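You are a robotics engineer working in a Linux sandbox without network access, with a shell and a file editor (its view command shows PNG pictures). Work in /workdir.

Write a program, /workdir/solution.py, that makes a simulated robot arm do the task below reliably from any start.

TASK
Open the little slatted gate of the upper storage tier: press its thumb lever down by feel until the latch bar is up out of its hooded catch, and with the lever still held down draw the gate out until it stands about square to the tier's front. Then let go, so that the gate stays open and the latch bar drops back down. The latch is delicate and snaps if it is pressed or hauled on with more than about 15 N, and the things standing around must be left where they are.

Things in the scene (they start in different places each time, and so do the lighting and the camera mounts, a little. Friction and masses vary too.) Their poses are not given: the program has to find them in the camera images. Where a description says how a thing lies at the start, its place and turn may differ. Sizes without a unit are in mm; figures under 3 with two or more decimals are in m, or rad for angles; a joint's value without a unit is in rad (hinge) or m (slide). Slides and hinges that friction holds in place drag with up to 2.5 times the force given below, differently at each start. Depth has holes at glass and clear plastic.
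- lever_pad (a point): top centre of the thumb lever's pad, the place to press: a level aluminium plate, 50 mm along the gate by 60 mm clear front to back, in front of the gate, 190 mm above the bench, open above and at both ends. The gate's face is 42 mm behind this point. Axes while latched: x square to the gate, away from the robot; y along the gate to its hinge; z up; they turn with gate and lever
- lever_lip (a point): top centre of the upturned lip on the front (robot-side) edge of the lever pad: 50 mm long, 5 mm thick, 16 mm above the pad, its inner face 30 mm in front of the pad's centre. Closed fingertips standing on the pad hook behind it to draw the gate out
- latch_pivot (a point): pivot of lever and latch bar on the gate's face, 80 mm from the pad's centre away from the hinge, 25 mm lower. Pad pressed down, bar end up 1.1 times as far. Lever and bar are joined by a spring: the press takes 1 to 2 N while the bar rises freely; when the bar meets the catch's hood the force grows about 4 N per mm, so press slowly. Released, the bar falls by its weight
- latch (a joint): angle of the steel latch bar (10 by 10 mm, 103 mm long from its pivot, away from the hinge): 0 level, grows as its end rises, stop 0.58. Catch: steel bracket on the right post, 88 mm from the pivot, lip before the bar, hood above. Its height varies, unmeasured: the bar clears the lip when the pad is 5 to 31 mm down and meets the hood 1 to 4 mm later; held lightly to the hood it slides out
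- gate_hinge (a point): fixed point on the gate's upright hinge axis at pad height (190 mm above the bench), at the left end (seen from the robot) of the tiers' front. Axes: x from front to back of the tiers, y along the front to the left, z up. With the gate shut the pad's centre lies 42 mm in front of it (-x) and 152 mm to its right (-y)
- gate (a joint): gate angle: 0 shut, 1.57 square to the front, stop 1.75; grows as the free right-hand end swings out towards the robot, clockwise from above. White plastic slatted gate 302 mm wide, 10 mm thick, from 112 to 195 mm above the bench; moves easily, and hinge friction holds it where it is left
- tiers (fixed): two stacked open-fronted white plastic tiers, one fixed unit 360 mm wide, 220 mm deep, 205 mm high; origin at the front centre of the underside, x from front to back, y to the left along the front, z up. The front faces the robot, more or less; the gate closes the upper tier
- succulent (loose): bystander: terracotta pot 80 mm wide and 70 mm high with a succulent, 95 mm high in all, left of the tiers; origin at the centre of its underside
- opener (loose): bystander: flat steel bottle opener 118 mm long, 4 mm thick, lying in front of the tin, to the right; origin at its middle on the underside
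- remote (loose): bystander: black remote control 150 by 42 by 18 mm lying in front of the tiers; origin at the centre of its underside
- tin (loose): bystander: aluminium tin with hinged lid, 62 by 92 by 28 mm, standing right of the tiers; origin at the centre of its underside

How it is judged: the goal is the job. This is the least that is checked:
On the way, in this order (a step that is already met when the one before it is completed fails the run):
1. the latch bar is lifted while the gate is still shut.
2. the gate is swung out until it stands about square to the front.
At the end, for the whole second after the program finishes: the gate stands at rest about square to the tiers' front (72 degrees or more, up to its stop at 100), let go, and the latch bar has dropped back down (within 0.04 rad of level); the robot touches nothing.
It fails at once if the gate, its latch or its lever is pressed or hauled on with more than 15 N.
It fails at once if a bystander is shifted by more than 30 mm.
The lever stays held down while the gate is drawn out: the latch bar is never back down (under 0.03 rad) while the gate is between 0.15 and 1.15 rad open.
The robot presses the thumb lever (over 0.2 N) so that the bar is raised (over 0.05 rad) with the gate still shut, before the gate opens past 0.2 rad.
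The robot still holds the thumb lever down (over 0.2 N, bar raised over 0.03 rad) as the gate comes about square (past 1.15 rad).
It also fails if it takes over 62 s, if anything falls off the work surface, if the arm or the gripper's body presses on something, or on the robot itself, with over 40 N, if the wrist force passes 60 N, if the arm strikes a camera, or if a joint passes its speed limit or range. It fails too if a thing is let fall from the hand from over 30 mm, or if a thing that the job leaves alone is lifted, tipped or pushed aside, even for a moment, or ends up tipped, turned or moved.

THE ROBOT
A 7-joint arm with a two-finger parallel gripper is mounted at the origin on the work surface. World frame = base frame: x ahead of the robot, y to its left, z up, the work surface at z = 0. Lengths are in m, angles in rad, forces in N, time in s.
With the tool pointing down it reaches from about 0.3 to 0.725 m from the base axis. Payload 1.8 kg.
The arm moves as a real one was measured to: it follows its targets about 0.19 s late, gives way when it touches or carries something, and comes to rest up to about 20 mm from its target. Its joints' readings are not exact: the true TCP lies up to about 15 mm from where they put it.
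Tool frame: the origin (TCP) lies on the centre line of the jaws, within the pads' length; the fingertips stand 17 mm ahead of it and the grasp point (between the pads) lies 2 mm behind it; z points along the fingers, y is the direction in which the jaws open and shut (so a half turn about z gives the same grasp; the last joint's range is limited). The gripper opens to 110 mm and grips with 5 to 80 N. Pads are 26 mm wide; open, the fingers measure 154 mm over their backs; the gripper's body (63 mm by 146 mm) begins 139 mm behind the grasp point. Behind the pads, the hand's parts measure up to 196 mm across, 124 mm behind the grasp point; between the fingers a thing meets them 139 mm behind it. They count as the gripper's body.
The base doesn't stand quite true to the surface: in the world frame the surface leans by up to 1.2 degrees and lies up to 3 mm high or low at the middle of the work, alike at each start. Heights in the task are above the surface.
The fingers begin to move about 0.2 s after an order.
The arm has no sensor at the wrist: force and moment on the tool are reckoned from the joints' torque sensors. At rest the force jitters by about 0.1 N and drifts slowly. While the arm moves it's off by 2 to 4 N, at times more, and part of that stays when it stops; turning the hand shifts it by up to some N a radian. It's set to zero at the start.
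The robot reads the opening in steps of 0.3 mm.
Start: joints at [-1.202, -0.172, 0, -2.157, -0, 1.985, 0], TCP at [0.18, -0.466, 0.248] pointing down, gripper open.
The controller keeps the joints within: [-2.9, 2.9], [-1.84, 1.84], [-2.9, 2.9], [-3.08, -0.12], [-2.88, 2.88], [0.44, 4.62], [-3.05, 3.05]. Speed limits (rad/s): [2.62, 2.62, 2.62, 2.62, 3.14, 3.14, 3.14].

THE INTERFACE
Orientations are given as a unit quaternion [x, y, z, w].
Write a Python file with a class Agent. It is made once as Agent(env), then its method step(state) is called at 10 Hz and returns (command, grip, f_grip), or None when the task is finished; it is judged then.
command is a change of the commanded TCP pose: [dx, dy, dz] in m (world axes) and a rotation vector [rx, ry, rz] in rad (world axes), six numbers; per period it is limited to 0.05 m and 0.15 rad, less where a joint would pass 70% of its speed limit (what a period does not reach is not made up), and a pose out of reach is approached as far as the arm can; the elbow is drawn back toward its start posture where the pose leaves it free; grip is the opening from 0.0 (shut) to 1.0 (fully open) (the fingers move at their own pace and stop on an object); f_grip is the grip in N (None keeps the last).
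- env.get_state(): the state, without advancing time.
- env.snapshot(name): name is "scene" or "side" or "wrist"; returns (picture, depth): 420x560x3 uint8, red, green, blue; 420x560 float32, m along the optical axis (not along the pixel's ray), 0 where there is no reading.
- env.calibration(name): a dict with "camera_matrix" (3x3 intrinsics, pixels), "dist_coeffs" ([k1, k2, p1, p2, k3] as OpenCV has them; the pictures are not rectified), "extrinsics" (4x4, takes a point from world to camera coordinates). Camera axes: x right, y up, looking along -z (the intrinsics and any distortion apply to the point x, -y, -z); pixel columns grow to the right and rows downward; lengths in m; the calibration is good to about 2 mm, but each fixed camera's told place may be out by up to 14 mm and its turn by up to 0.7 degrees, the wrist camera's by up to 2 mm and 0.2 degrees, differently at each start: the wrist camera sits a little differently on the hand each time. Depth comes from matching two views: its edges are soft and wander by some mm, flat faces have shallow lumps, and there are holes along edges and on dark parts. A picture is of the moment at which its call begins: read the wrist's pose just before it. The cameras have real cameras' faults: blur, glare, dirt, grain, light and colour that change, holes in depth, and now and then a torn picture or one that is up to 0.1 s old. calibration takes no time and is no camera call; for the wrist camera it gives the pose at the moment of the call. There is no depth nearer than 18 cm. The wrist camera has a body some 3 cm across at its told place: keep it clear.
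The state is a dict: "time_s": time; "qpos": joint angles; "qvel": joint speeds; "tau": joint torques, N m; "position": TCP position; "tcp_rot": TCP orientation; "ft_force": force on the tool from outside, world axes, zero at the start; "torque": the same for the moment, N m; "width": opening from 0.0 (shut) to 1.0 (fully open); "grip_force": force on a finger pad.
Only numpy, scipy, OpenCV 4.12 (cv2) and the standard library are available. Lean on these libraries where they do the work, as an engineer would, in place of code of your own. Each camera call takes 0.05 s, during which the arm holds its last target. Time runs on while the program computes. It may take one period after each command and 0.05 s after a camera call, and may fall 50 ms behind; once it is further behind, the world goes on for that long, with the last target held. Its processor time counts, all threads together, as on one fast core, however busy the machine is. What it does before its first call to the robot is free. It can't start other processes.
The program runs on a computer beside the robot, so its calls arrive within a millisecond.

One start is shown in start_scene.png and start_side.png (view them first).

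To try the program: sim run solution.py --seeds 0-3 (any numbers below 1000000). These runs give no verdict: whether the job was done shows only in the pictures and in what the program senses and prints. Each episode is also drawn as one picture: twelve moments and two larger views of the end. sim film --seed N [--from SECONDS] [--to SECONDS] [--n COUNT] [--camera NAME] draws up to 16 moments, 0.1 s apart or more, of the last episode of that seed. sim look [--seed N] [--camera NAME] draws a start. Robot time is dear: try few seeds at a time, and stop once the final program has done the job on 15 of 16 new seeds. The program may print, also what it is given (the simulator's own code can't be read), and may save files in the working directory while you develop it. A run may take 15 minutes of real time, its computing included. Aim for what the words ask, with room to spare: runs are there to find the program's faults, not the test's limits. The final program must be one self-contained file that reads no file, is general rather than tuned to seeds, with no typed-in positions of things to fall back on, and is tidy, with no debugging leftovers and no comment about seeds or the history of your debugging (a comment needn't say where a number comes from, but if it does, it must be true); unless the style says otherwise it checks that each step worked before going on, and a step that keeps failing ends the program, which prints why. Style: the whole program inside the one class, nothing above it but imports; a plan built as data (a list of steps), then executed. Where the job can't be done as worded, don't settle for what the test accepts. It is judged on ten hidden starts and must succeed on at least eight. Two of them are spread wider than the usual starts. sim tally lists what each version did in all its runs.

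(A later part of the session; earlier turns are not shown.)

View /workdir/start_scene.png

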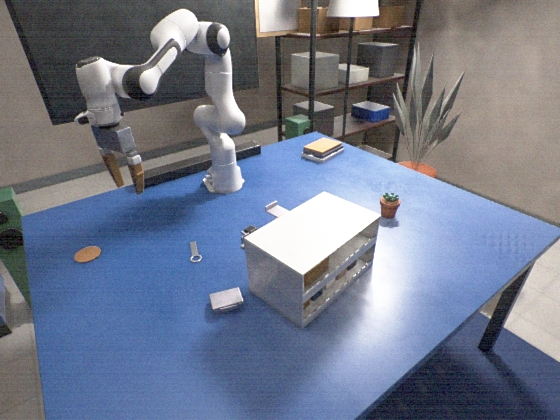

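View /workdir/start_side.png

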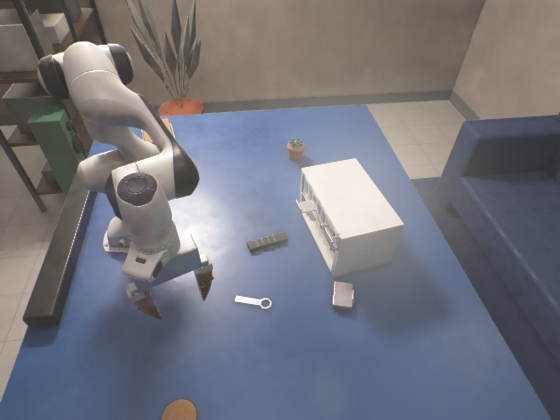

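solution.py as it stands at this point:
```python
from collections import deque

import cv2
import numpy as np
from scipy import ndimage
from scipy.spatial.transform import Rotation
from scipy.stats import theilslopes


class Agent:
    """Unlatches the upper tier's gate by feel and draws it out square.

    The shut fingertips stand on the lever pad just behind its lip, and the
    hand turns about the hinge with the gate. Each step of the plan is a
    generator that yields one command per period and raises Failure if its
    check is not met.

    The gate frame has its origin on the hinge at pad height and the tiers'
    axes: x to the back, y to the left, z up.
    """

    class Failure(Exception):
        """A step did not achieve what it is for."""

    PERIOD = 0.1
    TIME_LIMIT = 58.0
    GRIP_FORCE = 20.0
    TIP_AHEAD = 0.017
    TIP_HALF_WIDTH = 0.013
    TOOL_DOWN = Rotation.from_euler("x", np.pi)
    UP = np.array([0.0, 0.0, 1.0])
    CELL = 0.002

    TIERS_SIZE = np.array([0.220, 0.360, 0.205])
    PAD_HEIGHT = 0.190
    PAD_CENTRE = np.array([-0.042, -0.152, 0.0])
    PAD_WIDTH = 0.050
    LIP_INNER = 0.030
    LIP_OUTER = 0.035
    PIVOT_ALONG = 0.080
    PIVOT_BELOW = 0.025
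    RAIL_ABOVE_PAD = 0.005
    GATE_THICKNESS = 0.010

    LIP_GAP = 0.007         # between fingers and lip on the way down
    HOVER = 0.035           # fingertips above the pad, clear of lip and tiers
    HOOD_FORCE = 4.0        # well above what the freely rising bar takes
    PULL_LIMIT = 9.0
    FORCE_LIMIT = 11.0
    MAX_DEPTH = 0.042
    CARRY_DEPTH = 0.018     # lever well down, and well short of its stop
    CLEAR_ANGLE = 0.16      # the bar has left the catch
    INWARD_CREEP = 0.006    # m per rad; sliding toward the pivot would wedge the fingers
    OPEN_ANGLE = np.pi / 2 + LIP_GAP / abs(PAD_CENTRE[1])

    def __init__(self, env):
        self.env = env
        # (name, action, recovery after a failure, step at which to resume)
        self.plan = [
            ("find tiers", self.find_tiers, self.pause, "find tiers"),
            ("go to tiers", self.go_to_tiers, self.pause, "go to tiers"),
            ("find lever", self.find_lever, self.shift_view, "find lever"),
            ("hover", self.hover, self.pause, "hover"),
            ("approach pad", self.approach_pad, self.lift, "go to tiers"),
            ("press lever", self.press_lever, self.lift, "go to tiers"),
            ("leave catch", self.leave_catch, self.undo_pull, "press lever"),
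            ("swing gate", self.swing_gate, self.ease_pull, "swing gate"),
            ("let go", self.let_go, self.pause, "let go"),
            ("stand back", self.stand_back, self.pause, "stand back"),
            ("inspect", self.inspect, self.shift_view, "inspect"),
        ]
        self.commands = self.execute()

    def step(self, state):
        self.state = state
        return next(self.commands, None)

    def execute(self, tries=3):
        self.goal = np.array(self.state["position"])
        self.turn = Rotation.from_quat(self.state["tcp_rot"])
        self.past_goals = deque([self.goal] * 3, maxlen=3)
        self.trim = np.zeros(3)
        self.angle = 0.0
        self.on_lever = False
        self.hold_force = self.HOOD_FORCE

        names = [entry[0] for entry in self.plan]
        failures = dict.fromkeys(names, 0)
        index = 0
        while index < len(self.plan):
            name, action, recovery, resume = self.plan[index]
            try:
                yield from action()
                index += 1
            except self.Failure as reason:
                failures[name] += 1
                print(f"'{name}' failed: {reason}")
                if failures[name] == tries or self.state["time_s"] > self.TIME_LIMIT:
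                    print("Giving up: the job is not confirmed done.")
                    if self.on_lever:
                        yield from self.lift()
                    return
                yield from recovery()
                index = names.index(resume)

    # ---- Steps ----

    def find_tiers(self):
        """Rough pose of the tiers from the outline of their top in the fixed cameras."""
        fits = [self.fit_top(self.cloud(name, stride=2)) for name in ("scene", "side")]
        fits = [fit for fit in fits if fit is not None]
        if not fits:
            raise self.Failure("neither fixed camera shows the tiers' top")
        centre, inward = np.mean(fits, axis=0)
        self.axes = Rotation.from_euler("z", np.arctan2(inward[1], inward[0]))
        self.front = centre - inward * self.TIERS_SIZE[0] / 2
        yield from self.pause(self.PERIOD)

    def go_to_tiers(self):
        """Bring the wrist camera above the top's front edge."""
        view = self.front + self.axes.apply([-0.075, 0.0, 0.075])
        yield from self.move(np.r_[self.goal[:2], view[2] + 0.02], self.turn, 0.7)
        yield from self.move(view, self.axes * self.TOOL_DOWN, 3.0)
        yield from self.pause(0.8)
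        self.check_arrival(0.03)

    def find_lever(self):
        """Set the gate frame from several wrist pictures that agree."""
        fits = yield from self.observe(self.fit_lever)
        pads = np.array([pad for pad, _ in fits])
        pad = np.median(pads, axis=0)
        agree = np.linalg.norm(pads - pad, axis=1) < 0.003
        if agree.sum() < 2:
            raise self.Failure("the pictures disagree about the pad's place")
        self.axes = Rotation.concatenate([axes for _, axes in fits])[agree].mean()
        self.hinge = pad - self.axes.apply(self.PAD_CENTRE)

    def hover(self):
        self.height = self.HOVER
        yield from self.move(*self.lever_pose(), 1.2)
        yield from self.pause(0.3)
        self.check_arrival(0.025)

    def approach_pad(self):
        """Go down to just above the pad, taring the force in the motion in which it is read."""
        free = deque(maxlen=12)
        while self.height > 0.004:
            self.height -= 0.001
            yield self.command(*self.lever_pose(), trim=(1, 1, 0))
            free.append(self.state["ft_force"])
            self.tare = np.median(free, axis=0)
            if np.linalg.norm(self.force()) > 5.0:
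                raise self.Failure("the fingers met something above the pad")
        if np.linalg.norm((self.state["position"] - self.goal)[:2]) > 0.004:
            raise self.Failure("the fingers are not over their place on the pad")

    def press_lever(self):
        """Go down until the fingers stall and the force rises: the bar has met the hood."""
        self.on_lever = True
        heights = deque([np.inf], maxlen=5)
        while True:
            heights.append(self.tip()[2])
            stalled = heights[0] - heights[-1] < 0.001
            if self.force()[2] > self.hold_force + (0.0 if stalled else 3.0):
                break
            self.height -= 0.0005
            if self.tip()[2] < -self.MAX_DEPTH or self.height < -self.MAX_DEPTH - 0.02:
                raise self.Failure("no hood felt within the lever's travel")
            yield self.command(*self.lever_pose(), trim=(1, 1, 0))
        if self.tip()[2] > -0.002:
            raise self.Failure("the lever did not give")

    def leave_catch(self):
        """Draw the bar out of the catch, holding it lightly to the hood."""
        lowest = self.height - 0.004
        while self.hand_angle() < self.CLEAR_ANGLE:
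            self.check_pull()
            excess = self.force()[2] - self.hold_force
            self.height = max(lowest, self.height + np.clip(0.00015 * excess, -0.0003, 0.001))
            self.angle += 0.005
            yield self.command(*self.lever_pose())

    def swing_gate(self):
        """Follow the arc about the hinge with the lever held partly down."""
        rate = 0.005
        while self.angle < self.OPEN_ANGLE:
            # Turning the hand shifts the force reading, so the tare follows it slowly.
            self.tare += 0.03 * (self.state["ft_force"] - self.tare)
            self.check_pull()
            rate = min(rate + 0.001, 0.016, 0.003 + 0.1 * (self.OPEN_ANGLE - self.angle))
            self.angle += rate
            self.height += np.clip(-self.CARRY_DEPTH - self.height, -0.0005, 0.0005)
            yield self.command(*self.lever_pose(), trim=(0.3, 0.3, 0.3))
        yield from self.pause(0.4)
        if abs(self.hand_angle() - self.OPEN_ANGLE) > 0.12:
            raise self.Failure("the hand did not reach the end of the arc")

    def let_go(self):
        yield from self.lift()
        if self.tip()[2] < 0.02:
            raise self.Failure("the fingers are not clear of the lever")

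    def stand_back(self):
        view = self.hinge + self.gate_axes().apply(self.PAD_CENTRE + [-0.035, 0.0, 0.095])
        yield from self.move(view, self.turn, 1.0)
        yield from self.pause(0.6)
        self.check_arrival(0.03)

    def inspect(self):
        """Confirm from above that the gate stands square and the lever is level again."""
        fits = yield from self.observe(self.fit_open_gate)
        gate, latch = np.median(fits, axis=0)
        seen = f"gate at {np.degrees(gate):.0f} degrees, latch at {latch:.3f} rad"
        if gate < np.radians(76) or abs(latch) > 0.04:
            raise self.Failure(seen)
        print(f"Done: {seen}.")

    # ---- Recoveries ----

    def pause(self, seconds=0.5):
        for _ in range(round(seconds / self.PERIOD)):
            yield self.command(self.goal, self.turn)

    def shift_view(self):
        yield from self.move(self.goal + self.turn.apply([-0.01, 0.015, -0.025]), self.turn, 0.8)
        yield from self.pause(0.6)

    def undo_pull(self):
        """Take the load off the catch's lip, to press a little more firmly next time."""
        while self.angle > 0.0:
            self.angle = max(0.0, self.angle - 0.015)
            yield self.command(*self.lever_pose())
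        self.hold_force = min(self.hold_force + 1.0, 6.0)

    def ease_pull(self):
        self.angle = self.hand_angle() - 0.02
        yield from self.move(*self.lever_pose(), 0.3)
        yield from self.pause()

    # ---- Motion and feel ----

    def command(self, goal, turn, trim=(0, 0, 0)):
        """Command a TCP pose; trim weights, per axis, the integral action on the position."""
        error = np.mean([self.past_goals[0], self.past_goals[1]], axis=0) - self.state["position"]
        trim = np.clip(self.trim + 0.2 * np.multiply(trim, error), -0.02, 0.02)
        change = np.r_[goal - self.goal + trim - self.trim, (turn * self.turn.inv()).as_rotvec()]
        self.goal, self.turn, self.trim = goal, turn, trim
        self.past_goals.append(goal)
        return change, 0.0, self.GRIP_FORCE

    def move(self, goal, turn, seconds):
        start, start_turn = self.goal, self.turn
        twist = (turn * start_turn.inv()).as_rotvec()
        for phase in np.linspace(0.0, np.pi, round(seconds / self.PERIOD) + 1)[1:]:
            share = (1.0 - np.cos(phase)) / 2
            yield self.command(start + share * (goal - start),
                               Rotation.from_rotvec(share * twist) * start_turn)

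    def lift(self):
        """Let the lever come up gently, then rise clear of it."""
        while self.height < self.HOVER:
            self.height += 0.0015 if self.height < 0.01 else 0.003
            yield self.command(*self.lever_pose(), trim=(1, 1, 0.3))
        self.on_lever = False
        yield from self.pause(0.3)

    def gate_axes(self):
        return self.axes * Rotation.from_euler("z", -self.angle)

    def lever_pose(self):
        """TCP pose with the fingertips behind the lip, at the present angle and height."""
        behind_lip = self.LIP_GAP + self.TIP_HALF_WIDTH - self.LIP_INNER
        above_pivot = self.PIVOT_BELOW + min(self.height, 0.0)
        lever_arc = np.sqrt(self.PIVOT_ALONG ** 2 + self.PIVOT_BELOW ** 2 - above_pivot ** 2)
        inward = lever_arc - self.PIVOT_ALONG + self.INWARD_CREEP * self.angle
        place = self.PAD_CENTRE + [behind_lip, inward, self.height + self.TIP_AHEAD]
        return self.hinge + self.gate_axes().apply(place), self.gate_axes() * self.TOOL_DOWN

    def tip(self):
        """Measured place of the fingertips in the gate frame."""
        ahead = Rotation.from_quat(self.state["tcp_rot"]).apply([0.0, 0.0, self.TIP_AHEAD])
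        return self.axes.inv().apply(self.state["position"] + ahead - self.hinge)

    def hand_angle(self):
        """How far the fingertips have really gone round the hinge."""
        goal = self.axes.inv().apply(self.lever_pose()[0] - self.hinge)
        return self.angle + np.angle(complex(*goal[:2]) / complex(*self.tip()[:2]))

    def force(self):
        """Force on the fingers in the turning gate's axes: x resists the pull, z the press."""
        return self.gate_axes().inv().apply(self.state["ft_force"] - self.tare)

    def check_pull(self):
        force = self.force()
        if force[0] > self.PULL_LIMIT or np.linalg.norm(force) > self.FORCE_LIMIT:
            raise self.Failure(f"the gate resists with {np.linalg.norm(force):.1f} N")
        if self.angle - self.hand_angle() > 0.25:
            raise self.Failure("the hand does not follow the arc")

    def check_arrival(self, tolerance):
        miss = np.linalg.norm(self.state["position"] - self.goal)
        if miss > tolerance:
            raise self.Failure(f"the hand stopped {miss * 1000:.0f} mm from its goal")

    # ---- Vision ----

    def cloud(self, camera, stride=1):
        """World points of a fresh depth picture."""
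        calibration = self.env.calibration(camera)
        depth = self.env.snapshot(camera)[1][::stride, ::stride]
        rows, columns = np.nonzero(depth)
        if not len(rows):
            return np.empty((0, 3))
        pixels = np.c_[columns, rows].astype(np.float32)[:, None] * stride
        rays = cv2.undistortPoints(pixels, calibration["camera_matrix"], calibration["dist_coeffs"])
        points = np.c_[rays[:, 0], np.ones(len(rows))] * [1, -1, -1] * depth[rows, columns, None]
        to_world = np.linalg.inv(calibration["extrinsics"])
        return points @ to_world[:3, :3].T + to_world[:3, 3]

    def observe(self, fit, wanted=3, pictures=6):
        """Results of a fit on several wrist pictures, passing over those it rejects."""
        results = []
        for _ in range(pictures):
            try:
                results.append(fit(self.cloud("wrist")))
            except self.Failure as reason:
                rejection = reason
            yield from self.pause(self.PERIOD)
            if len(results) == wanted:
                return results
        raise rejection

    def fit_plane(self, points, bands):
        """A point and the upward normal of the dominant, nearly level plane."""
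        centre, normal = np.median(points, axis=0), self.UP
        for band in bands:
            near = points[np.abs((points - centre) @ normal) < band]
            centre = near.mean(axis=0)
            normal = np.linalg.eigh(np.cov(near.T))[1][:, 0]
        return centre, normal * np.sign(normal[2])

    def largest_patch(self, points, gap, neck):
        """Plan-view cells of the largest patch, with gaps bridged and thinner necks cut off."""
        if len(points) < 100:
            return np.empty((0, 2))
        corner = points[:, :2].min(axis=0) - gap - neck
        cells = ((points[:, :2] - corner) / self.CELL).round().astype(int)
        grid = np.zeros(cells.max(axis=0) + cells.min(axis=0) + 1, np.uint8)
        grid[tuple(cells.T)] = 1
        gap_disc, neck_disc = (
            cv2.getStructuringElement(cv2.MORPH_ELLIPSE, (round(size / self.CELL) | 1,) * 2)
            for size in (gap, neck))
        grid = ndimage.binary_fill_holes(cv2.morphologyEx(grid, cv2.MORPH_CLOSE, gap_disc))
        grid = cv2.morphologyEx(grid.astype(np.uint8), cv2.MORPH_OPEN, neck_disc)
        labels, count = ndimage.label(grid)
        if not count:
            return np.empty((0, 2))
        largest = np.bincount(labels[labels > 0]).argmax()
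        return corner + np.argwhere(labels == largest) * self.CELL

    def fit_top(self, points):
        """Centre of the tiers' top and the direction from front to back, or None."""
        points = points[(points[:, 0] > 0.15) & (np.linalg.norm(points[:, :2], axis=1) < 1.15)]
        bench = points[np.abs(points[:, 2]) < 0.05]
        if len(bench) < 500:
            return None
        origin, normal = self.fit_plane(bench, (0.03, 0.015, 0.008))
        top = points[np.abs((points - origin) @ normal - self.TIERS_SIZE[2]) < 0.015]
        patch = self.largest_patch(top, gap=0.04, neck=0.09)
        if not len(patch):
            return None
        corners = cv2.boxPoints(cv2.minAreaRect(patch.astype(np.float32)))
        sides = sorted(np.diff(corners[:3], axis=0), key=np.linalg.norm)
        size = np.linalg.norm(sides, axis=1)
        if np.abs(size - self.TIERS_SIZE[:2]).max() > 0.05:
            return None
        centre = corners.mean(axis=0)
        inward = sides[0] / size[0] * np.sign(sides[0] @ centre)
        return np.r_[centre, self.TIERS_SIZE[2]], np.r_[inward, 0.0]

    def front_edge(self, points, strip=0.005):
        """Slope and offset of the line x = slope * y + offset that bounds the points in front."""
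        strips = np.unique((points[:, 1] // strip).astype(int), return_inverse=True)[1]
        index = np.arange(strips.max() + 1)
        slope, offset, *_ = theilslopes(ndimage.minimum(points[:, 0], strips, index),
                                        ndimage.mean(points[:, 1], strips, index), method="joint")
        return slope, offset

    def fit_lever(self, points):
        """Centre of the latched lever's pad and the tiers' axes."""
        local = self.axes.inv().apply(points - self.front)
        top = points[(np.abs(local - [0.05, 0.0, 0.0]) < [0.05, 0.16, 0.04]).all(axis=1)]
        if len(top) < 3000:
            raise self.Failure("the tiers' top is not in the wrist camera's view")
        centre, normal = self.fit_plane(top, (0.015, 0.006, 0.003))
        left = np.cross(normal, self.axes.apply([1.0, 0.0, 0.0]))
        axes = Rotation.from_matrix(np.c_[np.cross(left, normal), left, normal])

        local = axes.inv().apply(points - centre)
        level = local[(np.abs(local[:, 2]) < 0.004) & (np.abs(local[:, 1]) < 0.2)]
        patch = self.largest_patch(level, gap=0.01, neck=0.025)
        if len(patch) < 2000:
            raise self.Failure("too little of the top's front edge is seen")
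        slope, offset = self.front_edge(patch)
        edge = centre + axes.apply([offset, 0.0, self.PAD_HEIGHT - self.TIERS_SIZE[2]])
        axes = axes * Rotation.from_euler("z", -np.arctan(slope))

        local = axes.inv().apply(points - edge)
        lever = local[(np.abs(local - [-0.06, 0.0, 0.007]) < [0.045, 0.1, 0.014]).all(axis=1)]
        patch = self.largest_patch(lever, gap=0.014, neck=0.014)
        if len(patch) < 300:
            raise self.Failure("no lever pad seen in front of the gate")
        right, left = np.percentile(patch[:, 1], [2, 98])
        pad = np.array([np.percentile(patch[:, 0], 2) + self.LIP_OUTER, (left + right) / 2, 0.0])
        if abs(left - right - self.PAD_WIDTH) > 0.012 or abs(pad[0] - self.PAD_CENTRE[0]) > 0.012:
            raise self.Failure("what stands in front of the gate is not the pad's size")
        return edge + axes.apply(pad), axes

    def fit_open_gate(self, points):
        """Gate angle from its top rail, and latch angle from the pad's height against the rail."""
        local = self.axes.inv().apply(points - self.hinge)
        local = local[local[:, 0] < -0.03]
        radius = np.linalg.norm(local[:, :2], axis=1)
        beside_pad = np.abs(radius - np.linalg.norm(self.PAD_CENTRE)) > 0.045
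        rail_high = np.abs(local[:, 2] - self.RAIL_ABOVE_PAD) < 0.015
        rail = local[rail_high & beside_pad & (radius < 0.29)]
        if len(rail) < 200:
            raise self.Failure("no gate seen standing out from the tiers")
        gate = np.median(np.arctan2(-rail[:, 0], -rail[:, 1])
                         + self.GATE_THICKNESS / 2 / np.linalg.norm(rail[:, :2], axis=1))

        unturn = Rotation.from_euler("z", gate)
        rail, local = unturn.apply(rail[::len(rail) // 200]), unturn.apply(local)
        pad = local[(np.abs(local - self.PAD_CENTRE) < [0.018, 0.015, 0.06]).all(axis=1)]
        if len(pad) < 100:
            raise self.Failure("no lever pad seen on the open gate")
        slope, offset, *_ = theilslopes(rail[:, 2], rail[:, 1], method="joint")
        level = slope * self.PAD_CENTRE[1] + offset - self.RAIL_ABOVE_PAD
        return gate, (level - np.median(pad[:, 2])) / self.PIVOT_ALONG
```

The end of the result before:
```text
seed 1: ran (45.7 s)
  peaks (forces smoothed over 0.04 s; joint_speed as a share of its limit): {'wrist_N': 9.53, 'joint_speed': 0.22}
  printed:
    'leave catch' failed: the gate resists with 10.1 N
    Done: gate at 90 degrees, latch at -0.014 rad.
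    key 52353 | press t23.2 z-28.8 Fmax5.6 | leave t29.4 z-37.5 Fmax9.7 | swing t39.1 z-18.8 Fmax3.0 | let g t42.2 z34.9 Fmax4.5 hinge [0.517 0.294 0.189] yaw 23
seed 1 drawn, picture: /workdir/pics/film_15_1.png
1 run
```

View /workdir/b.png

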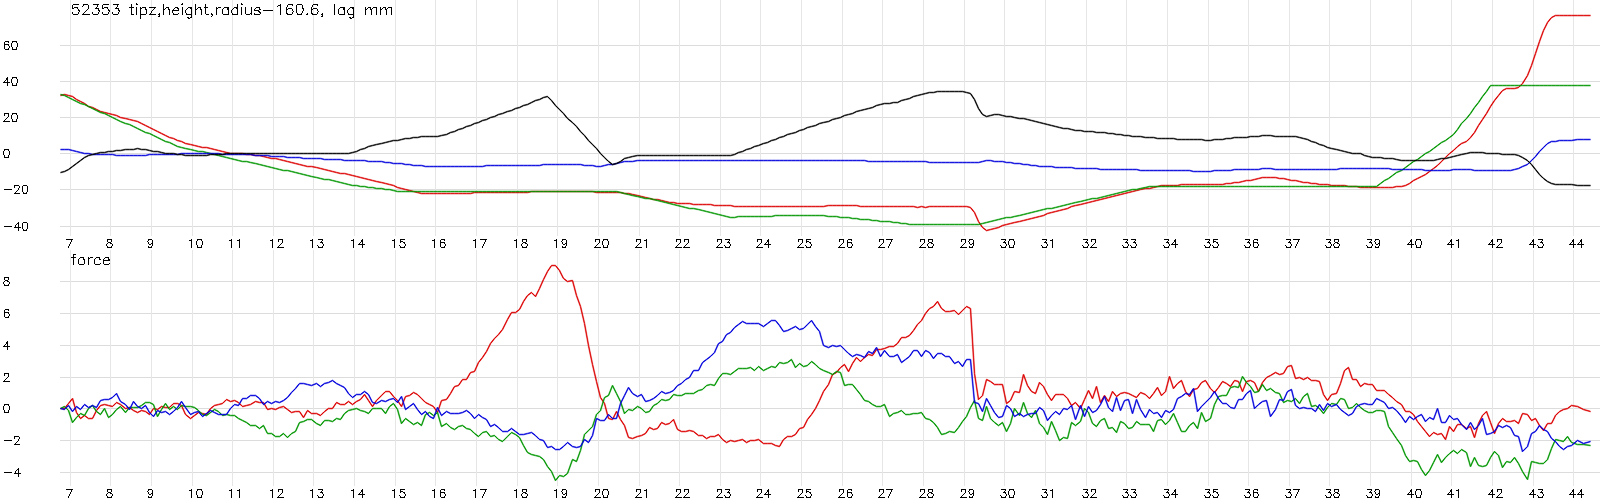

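```bash
cd /workdir; python3 - <<'E'
s=open('solution.py').read()
a='''            raise self.Failure("the lever did not give")
'''
if 'Hood felt' not in s: s=s.replace(a,a+'''        print(f"Hood felt with the pad {-1000 * self.tip()[2]:.0f} mm down.")
''')
open('solution.py','w').write(s)
E
sed -n 1,300p solution.py; sim run solution.py --seeds 100-105
```

```text
from collections import deque

import cv2
import numpy as np
from scipy import ndimage
from scipy.spatial.transform import Rotation
from scipy.stats import theilslopes


class Agent:
    """Unlatches the upper tier's gate by feel and draws it out square.

    The shut fingertips stand on the lever pad just behind its lip, and the
    hand turns about the hinge with the gate. Each step of the plan is a
    generator that yields one command per period and raises Failure if its
    check is not met.

    The gate frame has its origin on the hinge at pad height and the tiers'
    axes: x to the back, y to the left, z up.
    """

    class Failure(Exception):
        """A step did not achieve what it is for."""

    PERIOD = 0.1
    TIME_LIMIT = 58.0
    GRIP_FORCE = 20.0
    TIP_AHEAD = 0.017
    TIP_HALF_WIDTH = 0.013
    TOOL_DOWN = Rotation.from_euler("x", np.pi)
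    UP = np.array([0.0, 0.0, 1.0])
    CELL = 0.002

    TIERS_SIZE = np.array([0.220, 0.360, 0.205])
    PAD_HEIGHT = 0.190
    PAD_CENTRE = np.array([-0.042, -0.152, 0.0])
    PAD_WIDTH = 0.050
    LIP_INNER = 0.030
    LIP_OUTER = 0.035
    PIVOT_ALONG = 0.080
    PIVOT_BELOW = 0.025
    RAIL_ABOVE_PAD = 0.005
    GATE_THICKNESS = 0.010

    LIP_GAP = 0.007         # between fingers and lip on the way down
    HOVER = 0.035           # fingertips above the pad, clear of lip and tiers
    HOOD_FORCE = 4.0        # well above what the freely rising bar takes
    PULL_LIMIT = 9.0
    FORCE_LIMIT = 11.0
    MAX_DEPTH = 0.042
    CARRY_DEPTH = 0.018     # lever well down, and well short of its stop
    CLEAR_ANGLE = 0.16      # the bar has left the catch
    INWARD_CREEP = 0.006    # m per rad; sliding toward the pivot would wedge the fingers
    OPEN_ANGLE = np.pi / 2 + LIP_GAP / abs(PAD_CENTRE[1])

    def __init__(self, env):
        self.env = env
        # (name, action, recovery after a failure, step at which to resume)
        self.plan = [
            ("find tiers", self.find_tiers, self.pause, "find tiers"),
            ("go to tiers", self.go_to_tiers, self.pause, "go to tiers"),
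            ("find lever", self.find_lever, self.shift_view, "find lever"),
            ("hover", self.hover, self.pause, "hover"),
            ("approach pad", self.approach_pad, self.lift, "go to tiers"),
            ("press lever", self.press_lever, self.lift, "go to tiers"),
            ("leave catch", self.leave_catch, self.undo_pull, "press lever"),
            ("swing gate", self.swing_gate, self.ease_pull, "swing gate"),
            ("let go", self.let_go, self.pause, "let go"),
            ("stand back", self.stand_back, self.pause, "stand back"),
            ("inspect", self.inspect, self.shift_view, "inspect"),
        ]
        self.commands = self.execute()

    def step(self, state):
        self.state = state
        return next(self.commands, None)

    def execute(self, tries=3):
        self.goal = np.array(self.state["position"])
        self.turn = Rotation.from_quat(self.state["tcp_rot"])
        self.past_goals = deque([self.goal] * 3, maxlen=3)
        self.trim = np.zeros(3)
        self.angle = 0.0
        self.on_lever = False
        self.hold_force = self.HOOD_FORCE

        names = [entry[0] for entry in self.plan]
        failures = dict.fromkeys(names, 0)
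        index = 0
        while index < len(self.plan):
            name, action, recovery, resume = self.plan[index]
            try:
                yield from action()
                index += 1
            except self.Failure as reason:
                failures[name] += 1
                print(f"'{name}' failed: {reason}")
                if failures[name] == tries or self.state["time_s"] > self.TIME_LIMIT:
                    print("Giving up: the job is not confirmed done.")
                    if self.on_lever:
                        yield from self.lift()
                    return
                yield from recovery()
                index = names.index(resume)

    # ---- Steps ----

    def find_tiers(self):
        """Rough pose of the tiers from the outline of their top in the fixed cameras."""
        fits = [self.fit_top(self.cloud(name, stride=2)) for name in ("scene", "side")]
        fits = [fit for fit in fits if fit is not None]
        if not fits:
            raise self.Failure("neither fixed camera shows the tiers' top")
        centre, inward = np.mean(fits, axis=0)
        self.axes = Rotation.from_euler("z", np.arctan2(inward[1], inward[0]))
        self.front = centre - inward * self.TIERS_SIZE[0] / 2
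        yield from self.pause(self.PERIOD)

    def go_to_tiers(self):
        """Bring the wrist camera above the top's front edge."""
        view = self.front + self.axes.apply([-0.075, 0.0, 0.075])
        yield from self.move(np.r_[self.goal[:2], view[2] + 0.02], self.turn, 0.7)
        yield from self.move(view, self.axes * self.TOOL_DOWN, 3.0)
        yield from self.pause(0.8)
        self.check_arrival(0.03)

    def find_lever(self):
        """Set the gate frame from several wrist pictures that agree."""
        fits = yield from self.observe(self.fit_lever)
        pads = np.array([pad for pad, _ in fits])
        pad = np.median(pads, axis=0)
        agree = np.linalg.norm(pads - pad, axis=1) < 0.003
        if agree.sum() < 2:
            raise self.Failure("the pictures disagree about the pad's place")
        self.axes = Rotation.concatenate([axes for _, axes in fits])[agree].mean()
        self.hinge = pad - self.axes.apply(self.PAD_CENTRE)

    def hover(self):
        self.height = self.HOVER
        yield from self.move(*self.lever_pose(), 1.2)
        yield from self.pause(0.3)
        self.check_arrival(0.025)

    def approach_pad(self):
        """Go down to just above the pad, taring the force in the motion in which it is read."""
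        free = deque(maxlen=12)
        while self.height > 0.004:
            self.height -= 0.001
            yield self.command(*self.lever_pose(), trim=(1, 1, 0))
            free.append(self.state["ft_force"])
            self.tare = np.median(free, axis=0)
            if np.linalg.norm(self.force()) > 5.0:
                raise self.Failure("the fingers met something above the pad")
        if np.linalg.norm((self.state["position"] - self.goal)[:2]) > 0.004:
            raise self.Failure("the fingers are not over their place on the pad")

    def press_lever(self):
        """Go down until the fingers stall and the force rises: the bar has met the hood."""
        self.on_lever = True
        heights = deque([np.inf], maxlen=5)
        while True:
            heights.append(self.tip()[2])
            stalled = heights[0] - heights[-1] < 0.001
            if self.force()[2] > self.hold_force + (0.0 if stalled else 3.0):
                break
            self.height -= 0.0005
            if self.tip()[2] < -self.MAX_DEPTH or self.height < -self.MAX_DEPTH - 0.02:
                raise self.Failure("no hood felt within the lever's travel")
            yield self.command(*self.lever_pose(), trim=(1, 1, 0))
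        if self.tip()[2] > -0.002:
            raise self.Failure("the lever did not give")
        print(f"Hood felt with the pad {-1000 * self.tip()[2]:.0f} mm down.")

    def leave_catch(self):
        """Draw the bar out of the catch, holding it lightly to the hood."""
        lowest = self.height - 0.004
        while self.hand_angle() < self.CLEAR_ANGLE:
            self.check_pull()
            excess = self.force()[2] - self.hold_force
            self.height = max(lowest, self.height + np.clip(0.00015 * excess, -0.0003, 0.001))
            self.angle += 0.005
            yield self.command(*self.lever_pose())

    def swing_gate(self):
        """Follow the arc about the hinge with the lever held partly down."""
        rate = 0.005
        while self.angle < self.OPEN_ANGLE:
            # Turning the hand shifts the force reading, so the tare follows it slowly.
            self.tare += 0.03 * (self.state["ft_force"] - self.tare)
            self.check_pull()
            rate = min(rate + 0.001, 0.016, 0.003 + 0.1 * (self.OPEN_ANGLE - self.angle))
            self.angle += rate
            self.height += np.clip(-self.CARRY_DEPTH - self.height, -0.0005, 0.0005)
            yield self.command(*self.lever_pose(), trim=(0.3, 0.3, 0.3))
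        yield from self.pause(0.4)
        if abs(self.hand_angle() - self.OPEN_ANGLE) > 0.12:
            raise self.Failure("the hand did not reach the end of the arc")

    def let_go(self):
        yield from self.lift()
        if self.tip()[2] < 0.02:
            raise self.Failure("the fingers are not clear of the lever")

    def stand_back(self):
        view = self.hinge + self.gate_axes().apply(self.PAD_CENTRE + [-0.035, 0.0, 0.095])
        yield from self.move(view, self.turn, 1.0)
        yield from self.pause(0.6)
        self.check_arrival(0.03)

    def inspect(self):
        """Confirm from above that the gate stands square and the lever is level again."""
        fits = yield from self.observe(self.fit_open_gate)
        gate, latch = np.median(fits, axis=0)
        seen = f"gate at {np.degrees(gate):.0f} degrees, latch at {latch:.3f} rad"
        if gate < np.radians(76) or abs(latch) > 0.04:
            raise self.Failure(seen)
        print(f"Done: {seen}.")

    # ---- Recoveries ----

    def pause(self, seconds=0.5):
        for _ in range(round(seconds / self.PERIOD)):
            yield self.command(self.goal, self.turn)

    def shift_view(self):
        yield from self.move(self.goal + self.turn.apply([-0.01, 0.015, -0.025]), self.turn, 0.8)
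        yield from self.pause(0.6)

    def undo_pull(self):
        """Take the load off the catch's lip, to press a little more firmly next time."""
        while self.angle > 0.0:
            self.angle = max(0.0, self.angle - 0.015)
            yield self.command(*self.lever_pose())
        self.hold_force = min(self.hold_force + 1.0, 6.0)

    def ease_pull(self):
        self.angle = self.hand_angle() - 0.02
        yield from self.move(*self.lever_pose(), 0.3)
        yield from self.pause()

    # ---- Motion and feel ----

    def command(self, goal, turn, trim=(0, 0, 0)):
        """Command a TCP pose; trim weights, per axis, the integral action on the position."""
        error = np.mean([self.past_goals[0], self.past_goals[1]], axis=0) - self.state["position"]
        trim = np.clip(self.trim + 0.2 * np.multiply(trim, error), -0.02, 0.02)
        change = np.r_[goal - self.goal + trim - self.trim, (turn * self.turn.inv()).as_rotvec()]
        self.goal, self.turn, self.trim = goal, turn, trim
        self.past_goals.append(goal)
        return change, 0.0, self.GRIP_FORCE

    def move(self, goal, turn, seconds):
        start, start_turn = self.goal, self.turn
        twist = (turn * start_turn.inv()).as_rotvec()
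        for phase in np.linspace(0.0, np.pi, round(seconds / self.PERIOD) + 1)[1:]:
            share = (1.0 - np.cos(phase)) / 2
            yield self.command(start + share * (goal - start),
                               Rotation.from_rotvec(share * twist) * start_turn)

    def lift(self):
        """Let the lever come up gently, then rise clear of it."""
        while self.height < self.HOVER:
            self.height += 0.0015 if self.height < 0.01 else 0.003
            yield self.command(*self.lever_pose(), trim=(1, 1, 0.3))
        self.on_lever = False
        yield from self.pause(0.3)

    def gate_axes(self):
        return self.axes * Rotation.from_euler("z", -self.angle)

    def lever_pose(self):
        """TCP pose with the fingertips behind the lip, at the present angle and height."""
        behind_lip = self.LIP_GAP + self.TIP_HALF_WIDTH - self.LIP_INNER
        above_pivot = self.PIVOT_BELOW + min(self.height, 0.0)
        lever_arc = np.sqrt(self.PIVOT_ALONG ** 2 + self.PIVOT_BELOW ** 2 - above_pivot ** 2)
        inward = lever_arc - self.PIVOT_ALONG + self.INWARD_CREEP * self.angle
        place = self.PAD_CENTRE + [behind_lip, inward, self.height + self.TIP_AHEAD]
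        return self.hinge + self.gate_axes().apply(place), self.gate_axes() * self.TOOL_DOWN

    def tip(self):
        """Measured place of the fingertips in the gate frame."""
        ahead = Rotation.from_quat(self.state["tcp_rot"]).apply([0.0, 0.0, self.TIP_AHEAD])
        return self.axes.inv().apply(self.state["position"] + ahead - self.hinge)

    def hand_angle(self):
        """How far the fingertips have really gone round the hinge."""
        goal = self.axes.inv().apply(self.lever_pose()[0] - self.hinge)
        return self.angle + np.angle(complex(*goal[:2]) / complex(*self.tip()[:2]))

    def force(self):
        """Force on the fingers in the turning gate's axes: x resists the pull, z the press."""
        return self.gate_axes().inv().apply(self.state["ft_force"] - self.tare)

    def check_pull(self):
        force = self.force()
        if force[0] > self.PULL_LIMIT or np.linalg.norm(force) > self.FORCE_LIMIT:
            raise self.Failure(f"the gate resists with {np.linalg.norm(force):.1f} N")
        if self.angle - self.hand_angle() > 0.25:
            raise self.Failure("the hand does not follow the arc")

seed 100: ran (38.9 s)
  peaks (forces smoothed over 0.04 s; joint_speed as a share of its limit): {'wrist_N': 5.55, 'joint_speed': 0.14}
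  printed:
    Hood felt with the pad 28 mm down.
    Done: gate at 90 degrees, latch at -0.016 rad.
seed 101: ran (39.0 s)
  peaks (forces smoothed over 0.04 s; joint_speed as a share of its limit): {'wrist_N': 5.64, 'joint_speed': 0.15}
  printed:
    Hood felt with the pad 29 mm down.
    Done: gate at 89 degrees, latch at -0.011 rad.
seed 102: ran (39.5 s)
  peaks (forces smoothed over 0.04 s; joint_speed as a share of its limit): {'wrist_N': 6.24, 'joint_speed': 0.16}
  printed:
    Hood felt with the pad 29 mm down.
    Done: gate at 89 degrees, latch at -0.016 rad.
seed 103: ran (36.7 s)
  peaks (forces smoothed over 0.04 s; joint_speed as a share of its limit): {'wrist_N': 5.65, 'joint_speed': 0.17}
  printed:
    Hood felt with the pad 16 mm down.
    Done: gate at 90 degrees, latch at -0.016 rad.
seed 104: ran (38.7 s)
  peaks (forces smoothed over 0.04 s; joint_speed as a share of its limit): {'wrist_N': 5.6, 'joint_speed': 0.16}
  printed:
    Hood felt with the pad 25 mm down.
    Done: gate at 89 degrees, latch at -0.015 rad.
seed 105: ran (39.1 s)
  peaks (forces smoothed over 0.04 s; joint_speed as a share of its limit): {'wrist_N': 5.91, 'joint_speed': 0.19}
  printed:
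    Hood felt with the pad 27 mm down.
    Done: gate at 89 degrees, latch at -0.015 rad.
seed 100 drawn, picture: /workdir/pics/film_21_100.png
seed 101 drawn, picture: /workdir/pics/film_21_101.png
seed 102 drawn, picture: /workdir/pics/film_21_102.png
seed 103 drawn, picture: /workdir/pics/film_21_103.png
seed 104 drawn, picture: /workdir/pics/film_21_104.png
seed 105 drawn, picture: /workdir/pics/film_21_105.png
6 run
```

View /workdir/pics/film_21_102.png

```bash
cd /workdir; sim film --seed 102 --from 10 --to 37 --n 16 --camera wrist
```

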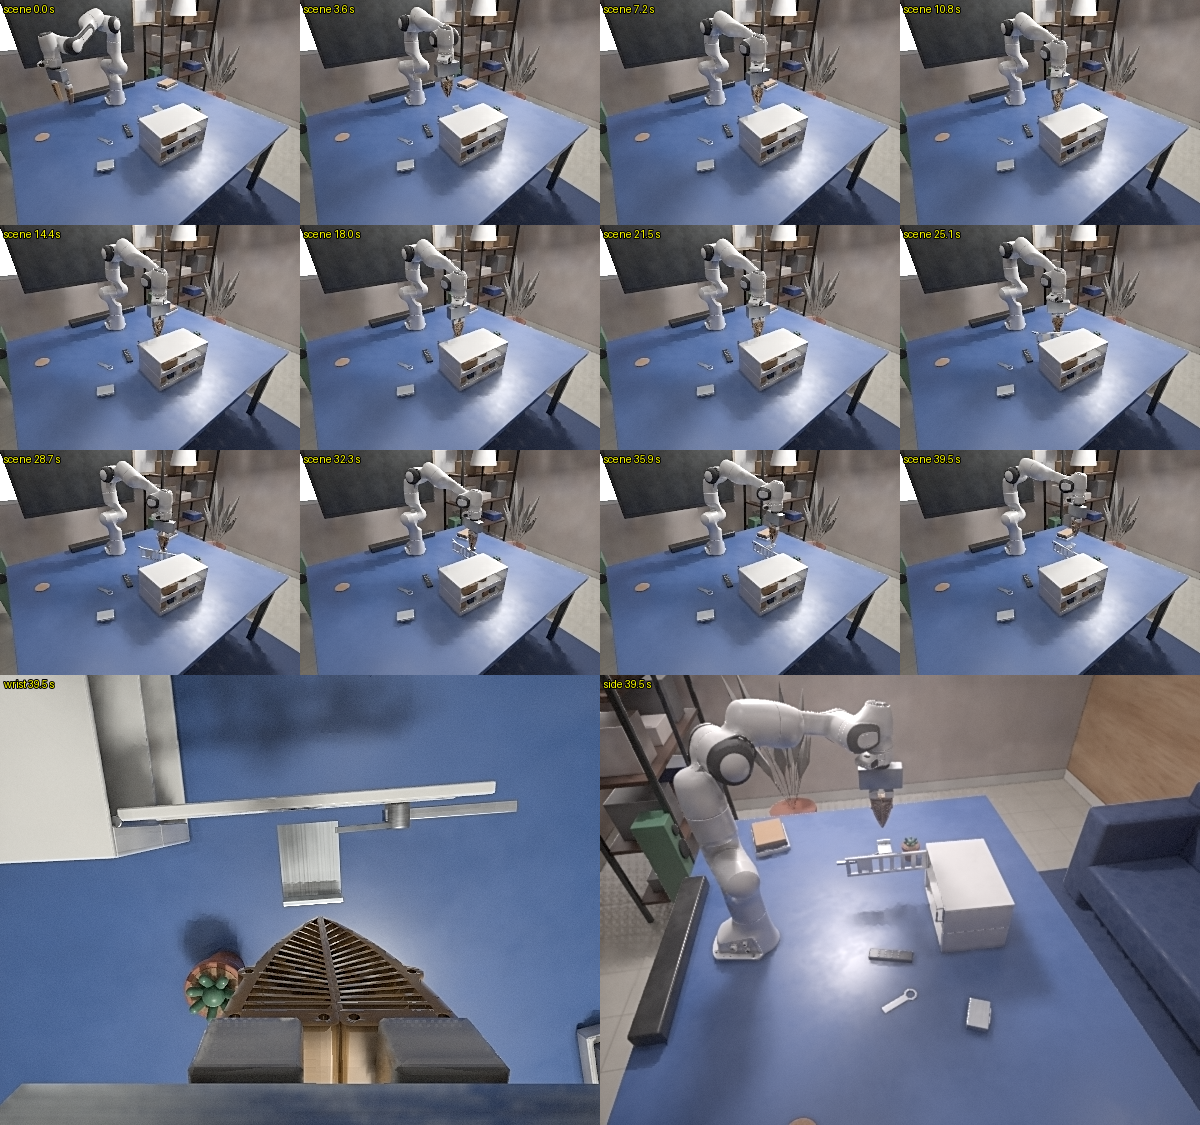

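```text
picture: /workdir/pics/part_0_102.png
```

View /workdir/pics/part_0_102.png

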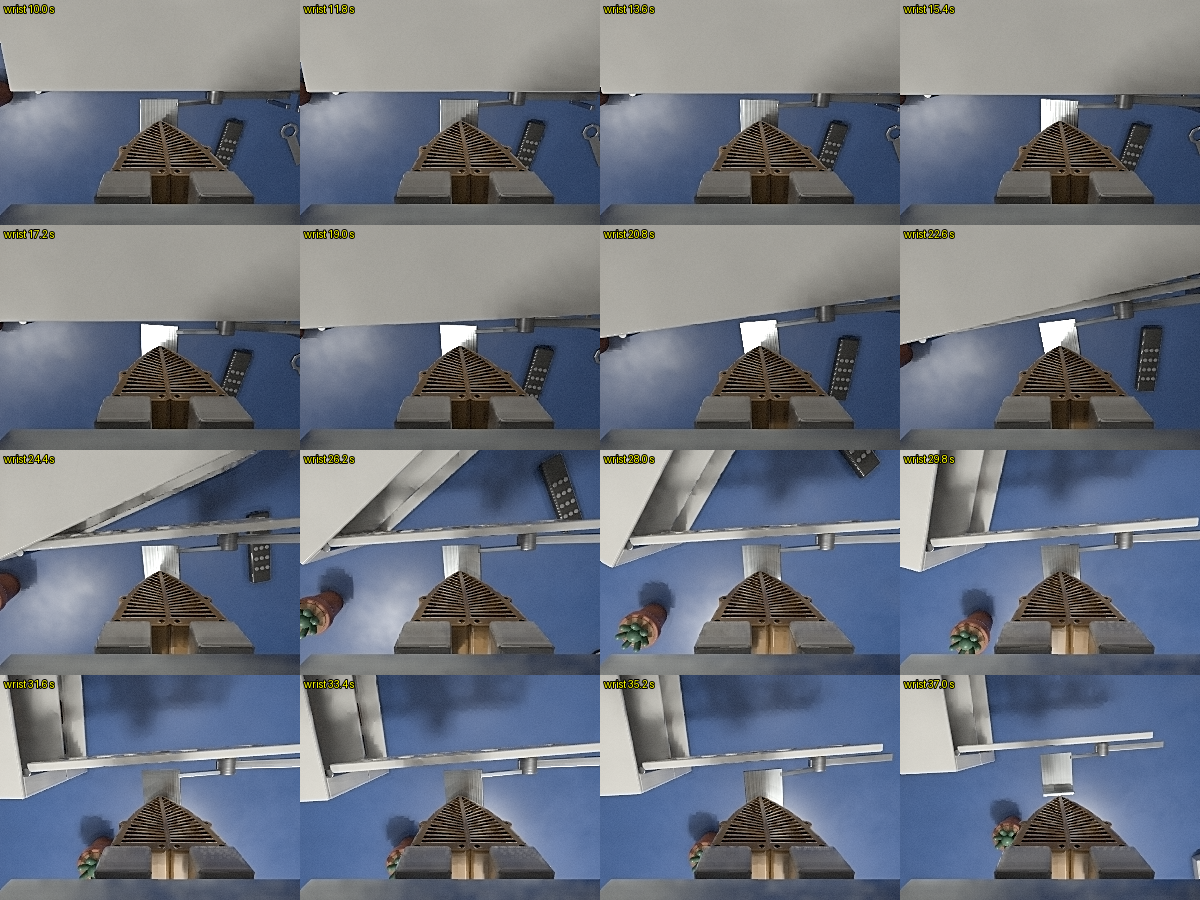

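```bash
cd /workdir; python3 - <<'E'
s=open('solution.py').read()
s=s.replace("                    return\n                yield from recovery()\n","                    return\n")
s=s.replace('''failed: {reason}")\n''','''failed: {reason}")\n                yield from recovery()\n''')
open('solution.py','w').write(s)
E
sed -n 88,105p solution.py; sim run solution.py --seeds 200-207 | grep -v drawn
```

```text
        failures = dict.fromkeys(names, 0)
        index = 0
        while index < len(self.plan):
            name, action, recovery, resume = self.plan[index]
            try:
                yield from action()
                index += 1
            except self.Failure as reason:
                failures[name] += 1
                print(f"'{name}' failed: {reason}")
                yield from recovery()
                if failures[name] == tries or self.state["time_s"] > self.TIME_LIMIT:
                    print("Giving up: the job is not confirmed done.")
                    if self.on_lever:
                        yield from self.lift()
                    return
                index = names.index(resume)

seed 200: ran (38.1 s)
  peaks (forces smoothed over 0.04 s; joint_speed as a share of its limit): {'wrist_N': 6.21, 'joint_speed': 0.17}
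  printed:
    Hood felt with the pad 20 mm down.
    Done: gate at 89 degrees, latch at -0.010 rad.
seed 201: ran (35.8 s)
  peaks (forces smoothed over 0.04 s; joint_speed as a share of its limit): {'wrist_N': 5.92, 'joint_speed': 0.16}
  printed:
    Hood felt with the pad 14 mm down.
    Done: gate at 90 degrees, latch at -0.015 rad.
seed 202: ran (38.3 s)
  peaks (forces smoothed over 0.04 s; joint_speed as a share of its limit): {'wrist_N': 5.89, 'joint_speed': 0.18}
  printed:
    Hood felt with the pad 24 mm down.
    Done: gate at 90 degrees, latch at -0.014 rad.
seed 203: ran (37.7 s)
  peaks (forces smoothed over 0.04 s; joint_speed as a share of its limit): {'wrist_N': 5.51, 'joint_speed': 0.2}
  printed:
    Hood felt with the pad 21 mm down.
    Done: gate at 89 degrees, latch at -0.011 rad.
seed 204: ran (35.5 s)
  peaks (forces smoothed over 0.04 s; joint_speed as a share of its limit): {'wrist_N': 6.26, 'joint_speed': 0.18}
  printed:
    Hood felt with the pad 10 mm down.
    Done: gate at 90 degrees, latch at -0.014 rad.
seed 205: ran (39.6 s)
  peaks (forces smoothed over 0.04 s; joint_speed as a share of its limit): {'wrist_N': 7.91, 'joint_speed': 0.15}
  printed:
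    Hood felt with the pad 25 mm down.
    Done: gate at 89 degrees, latch at -0.017 rad.
seed 206: ran (39.3 s)
  peaks (forces smoothed over 0.04 s; joint_speed as a share of its limit): {'wrist_N': 5.94, 'joint_speed': 0.17}
  printed:
    Hood felt with the pad 27 mm down.
    Done: gate at 89 degrees, latch at -0.013 rad.
seed 207: ran (40.1 s)
  peaks (forces smoothed over 0.04 s; joint_speed as a share of its limit): {'wrist_N': 5.92, 'joint_speed': 0.19}
  printed:
    Hood felt with the pad 31 mm down.
    Done: gate at 89 degrees, latch at -0.015 rad.
8 run
```

```bash
cd /workdir; sim run solution.py --seeds 208-215 | grep -v drawn; sim tally; python3 - <<'E'
import cv2,glob,numpy as np
I=[cv2.resize(cv2.imread(glob.glob(f'pics/film_*_{s}.png')[0])[675:,600:],(480,360),interpolation=cv2.INTER_AREA) for s in range(200,216)]
cv2.imwrite('a.png',np.vstack([np.hstack(I[i:i+4]) for i in range(0,16,4)]))
E
grep -n "dbg\|seed\|view_shift\|open(" solution.py
```

View /workdir/a.png

```text
seed 208: ran (40.7 s)
  peaks (forces smoothed over 0.04 s; joint_speed as a share of its limit): {'wrist_N': 6.62, 'joint_speed': 0.21}
  printed:
    Hood felt with the pad 31 mm down.
    Done: gate at 89 degrees, latch at -0.016 rad.
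seed 209: ran (39.3 s)
  peaks (forces smoothed over 0.04 s; joint_speed as a share of its limit): {'wrist_N': 6.8, 'joint_speed': 0.19}
  printed:
    Hood felt with the pad 26 mm down.
    Done: gate at 89 degrees, latch at -0.012 rad.
seed 210: ran (37.8 s)
  peaks (forces smoothed over 0.04 s; joint_speed as a share of its limit): {'wrist_N': 6.72, 'joint_speed': 0.16}
  printed:
    Hood felt with the pad 19 mm down.
    Done: gate at 90 degrees, latch at -0.013 rad.
seed 211: ran (39.1 s)
  peaks (forces smoothed over 0.04 s; joint_speed as a share of its limit): {'wrist_N': 5.64, 'joint_speed': 0.15}
  printed:
    Hood felt with the pad 29 mm down.
    Done: gate at 89 degrees, latch at -0.011 rad.
seed 212: ran (40.0 s)
  peaks (forces smoothed over 0.04 s; joint_speed as a share of its limit): {'wrist_N': 5.65, 'joint_speed': 0.18}
  printed:
    Hood felt with the pad 33 mm down.
    Done: gate at 90 degrees, latch at -0.015 rad.
seed 213: ran (39.4 s)
  peaks (forces smoothed over 0.04 s; joint_speed as a share of its limit): {'wrist_N': 6.78, 'joint_speed': 0.15}
  printed:
    Hood felt with the pad 29 mm down.
    Done: gate at 89 degrees, latch at -0.012 rad.
seed 214: ran (39.7 s)
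  peaks (forces smoothed over 0.04 s; joint_speed as a share of its limit): {'wrist_N': 5.86, 'joint_speed': 0.18}
  printed:
    Hood felt with the pad 31 mm down.
    Done: gate at 89 degrees, latch at -0.019 rad.
seed 215: ran (37.4 s)
  peaks (forces smoothed over 0.04 s; joint_speed as a share of its limit): {'wrist_N': 5.33, 'joint_speed': 0.17}
  printed:
    Hood felt with the pad 20 mm down.
    Done: gate at 90 degrees, latch at -0.012 rad.
8 run
version 1, p0.py: 6 runs, on seeds 0-5; peak wrist force 0 N, highest fall 0 mm, largest shift of a thing to be left alone 0 mm
version 2, p1.py: 2 runs, on seeds 0-1; peak wrist force 1 N, highest fall 0 mm, largest shift of a thing to be left alone 0 mm
version 3, dbg.py: 2 runs, on seeds 0-1; peak wrist force 8 N, highest fall 0 mm, largest shift of a thing to be left alone 0 mm
version 4, dbg.py: 4 runs, on seeds 1-4; peak wrist force 7 N, highest fall 0 mm, largest shift of a thing to be left alone 0 mm
version 5, fault.py: 1 runs, on seeds 1; peak wrist force 10 N, highest fall 0 mm, largest shift of a thing to be left alone 0 mm
version 6, solution.py: 6 runs, on seeds 100-105; peak wrist force 6 N, highest fall 0 mm, largest shift of a thing to be left alone 0 mm
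version 7, solution.py as it stands: 16 runs, on seeds 200-215; peak wrist force 8 N, highest fall 0 mm, largest shift of a thing to be left alone 0 mm
```

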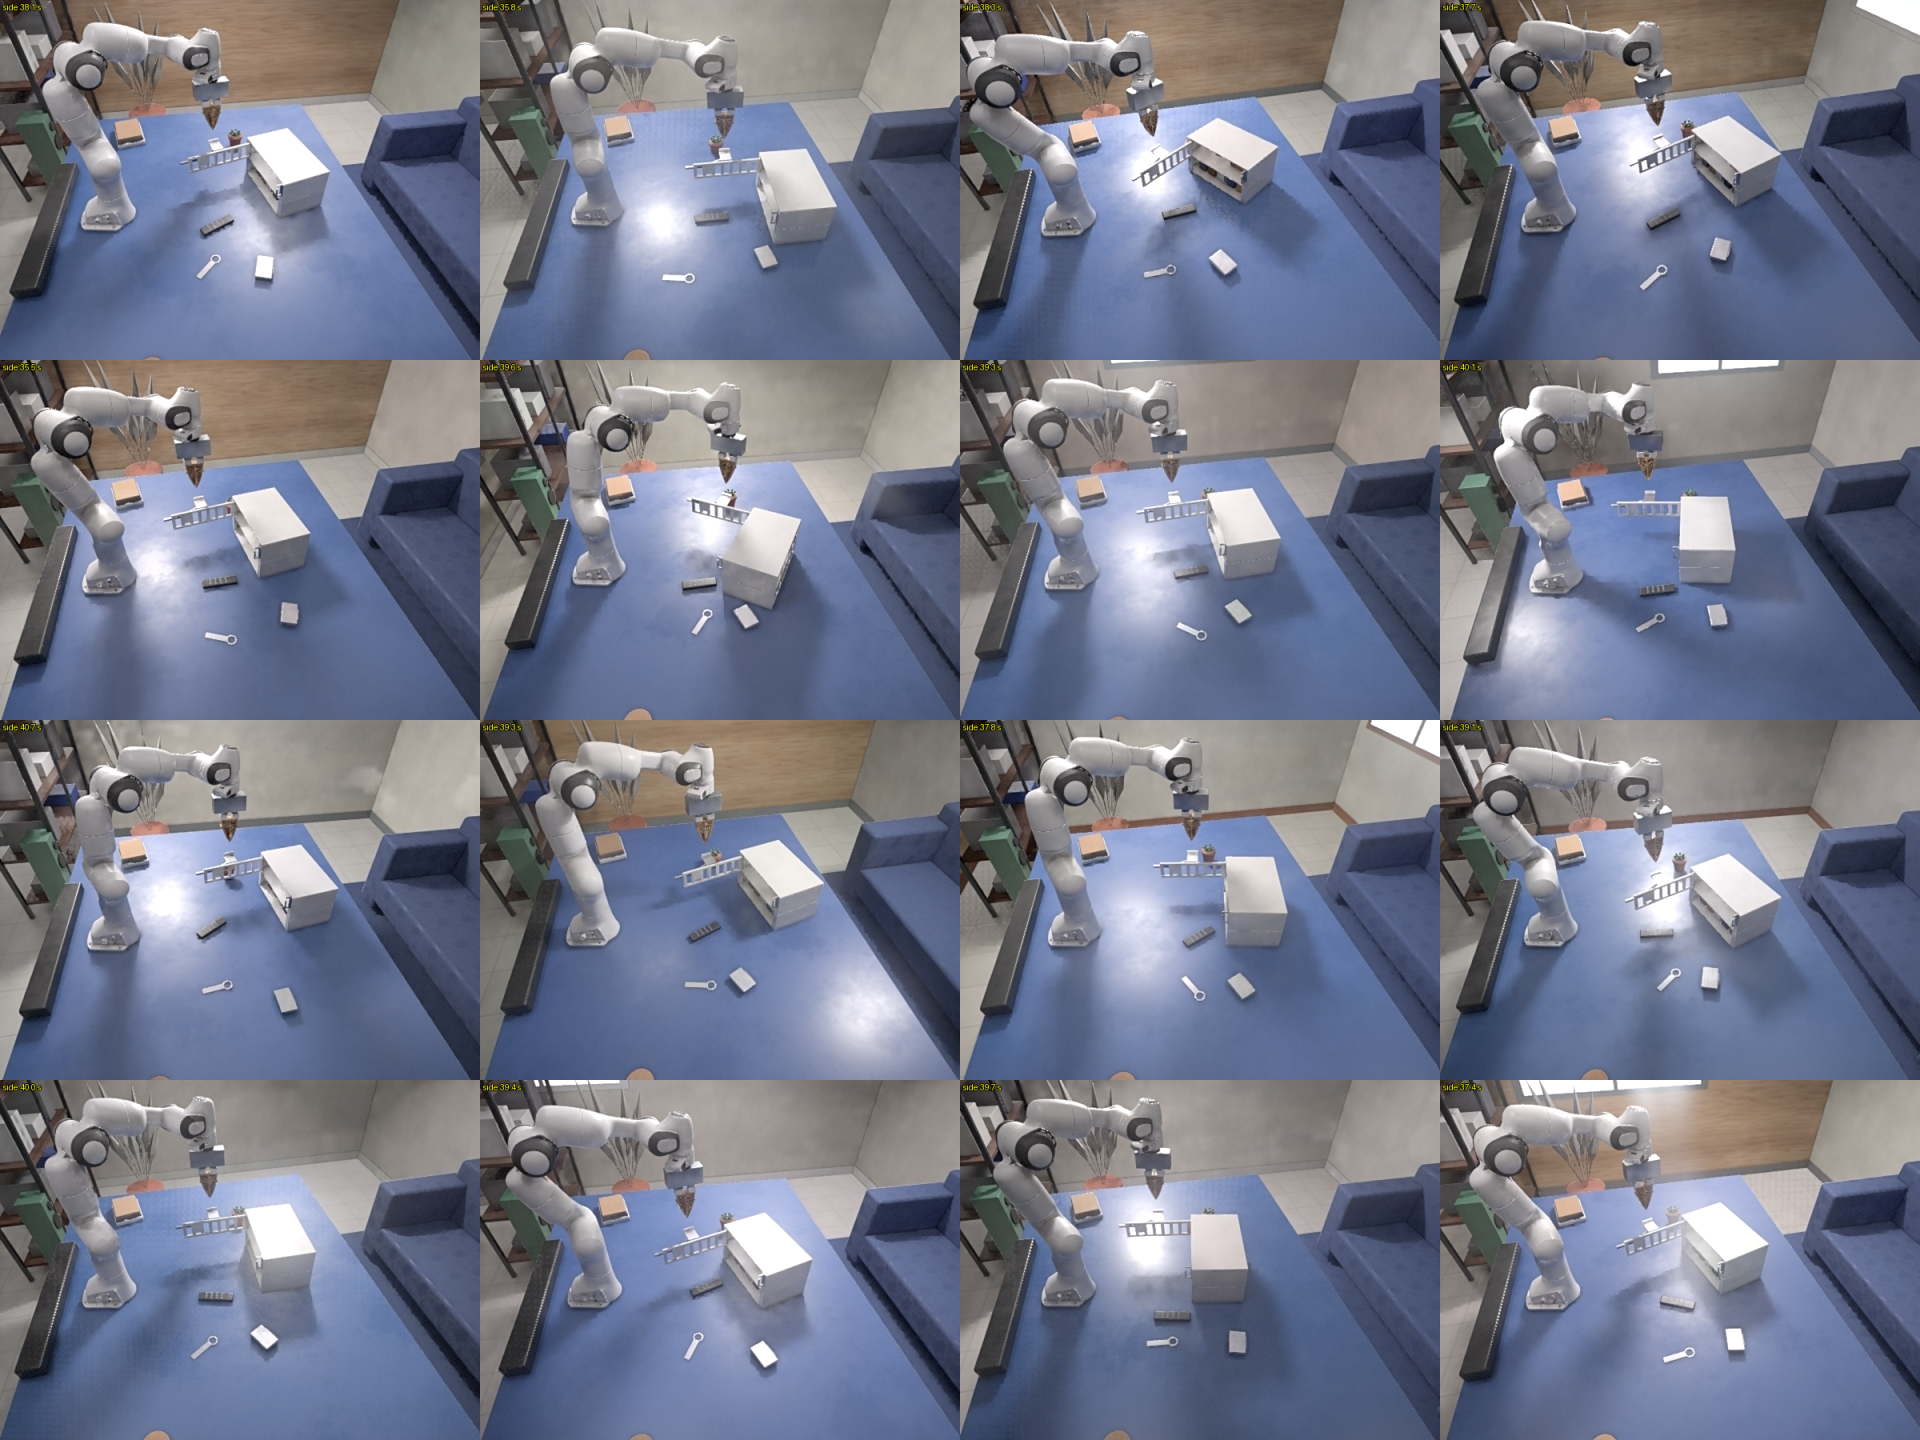

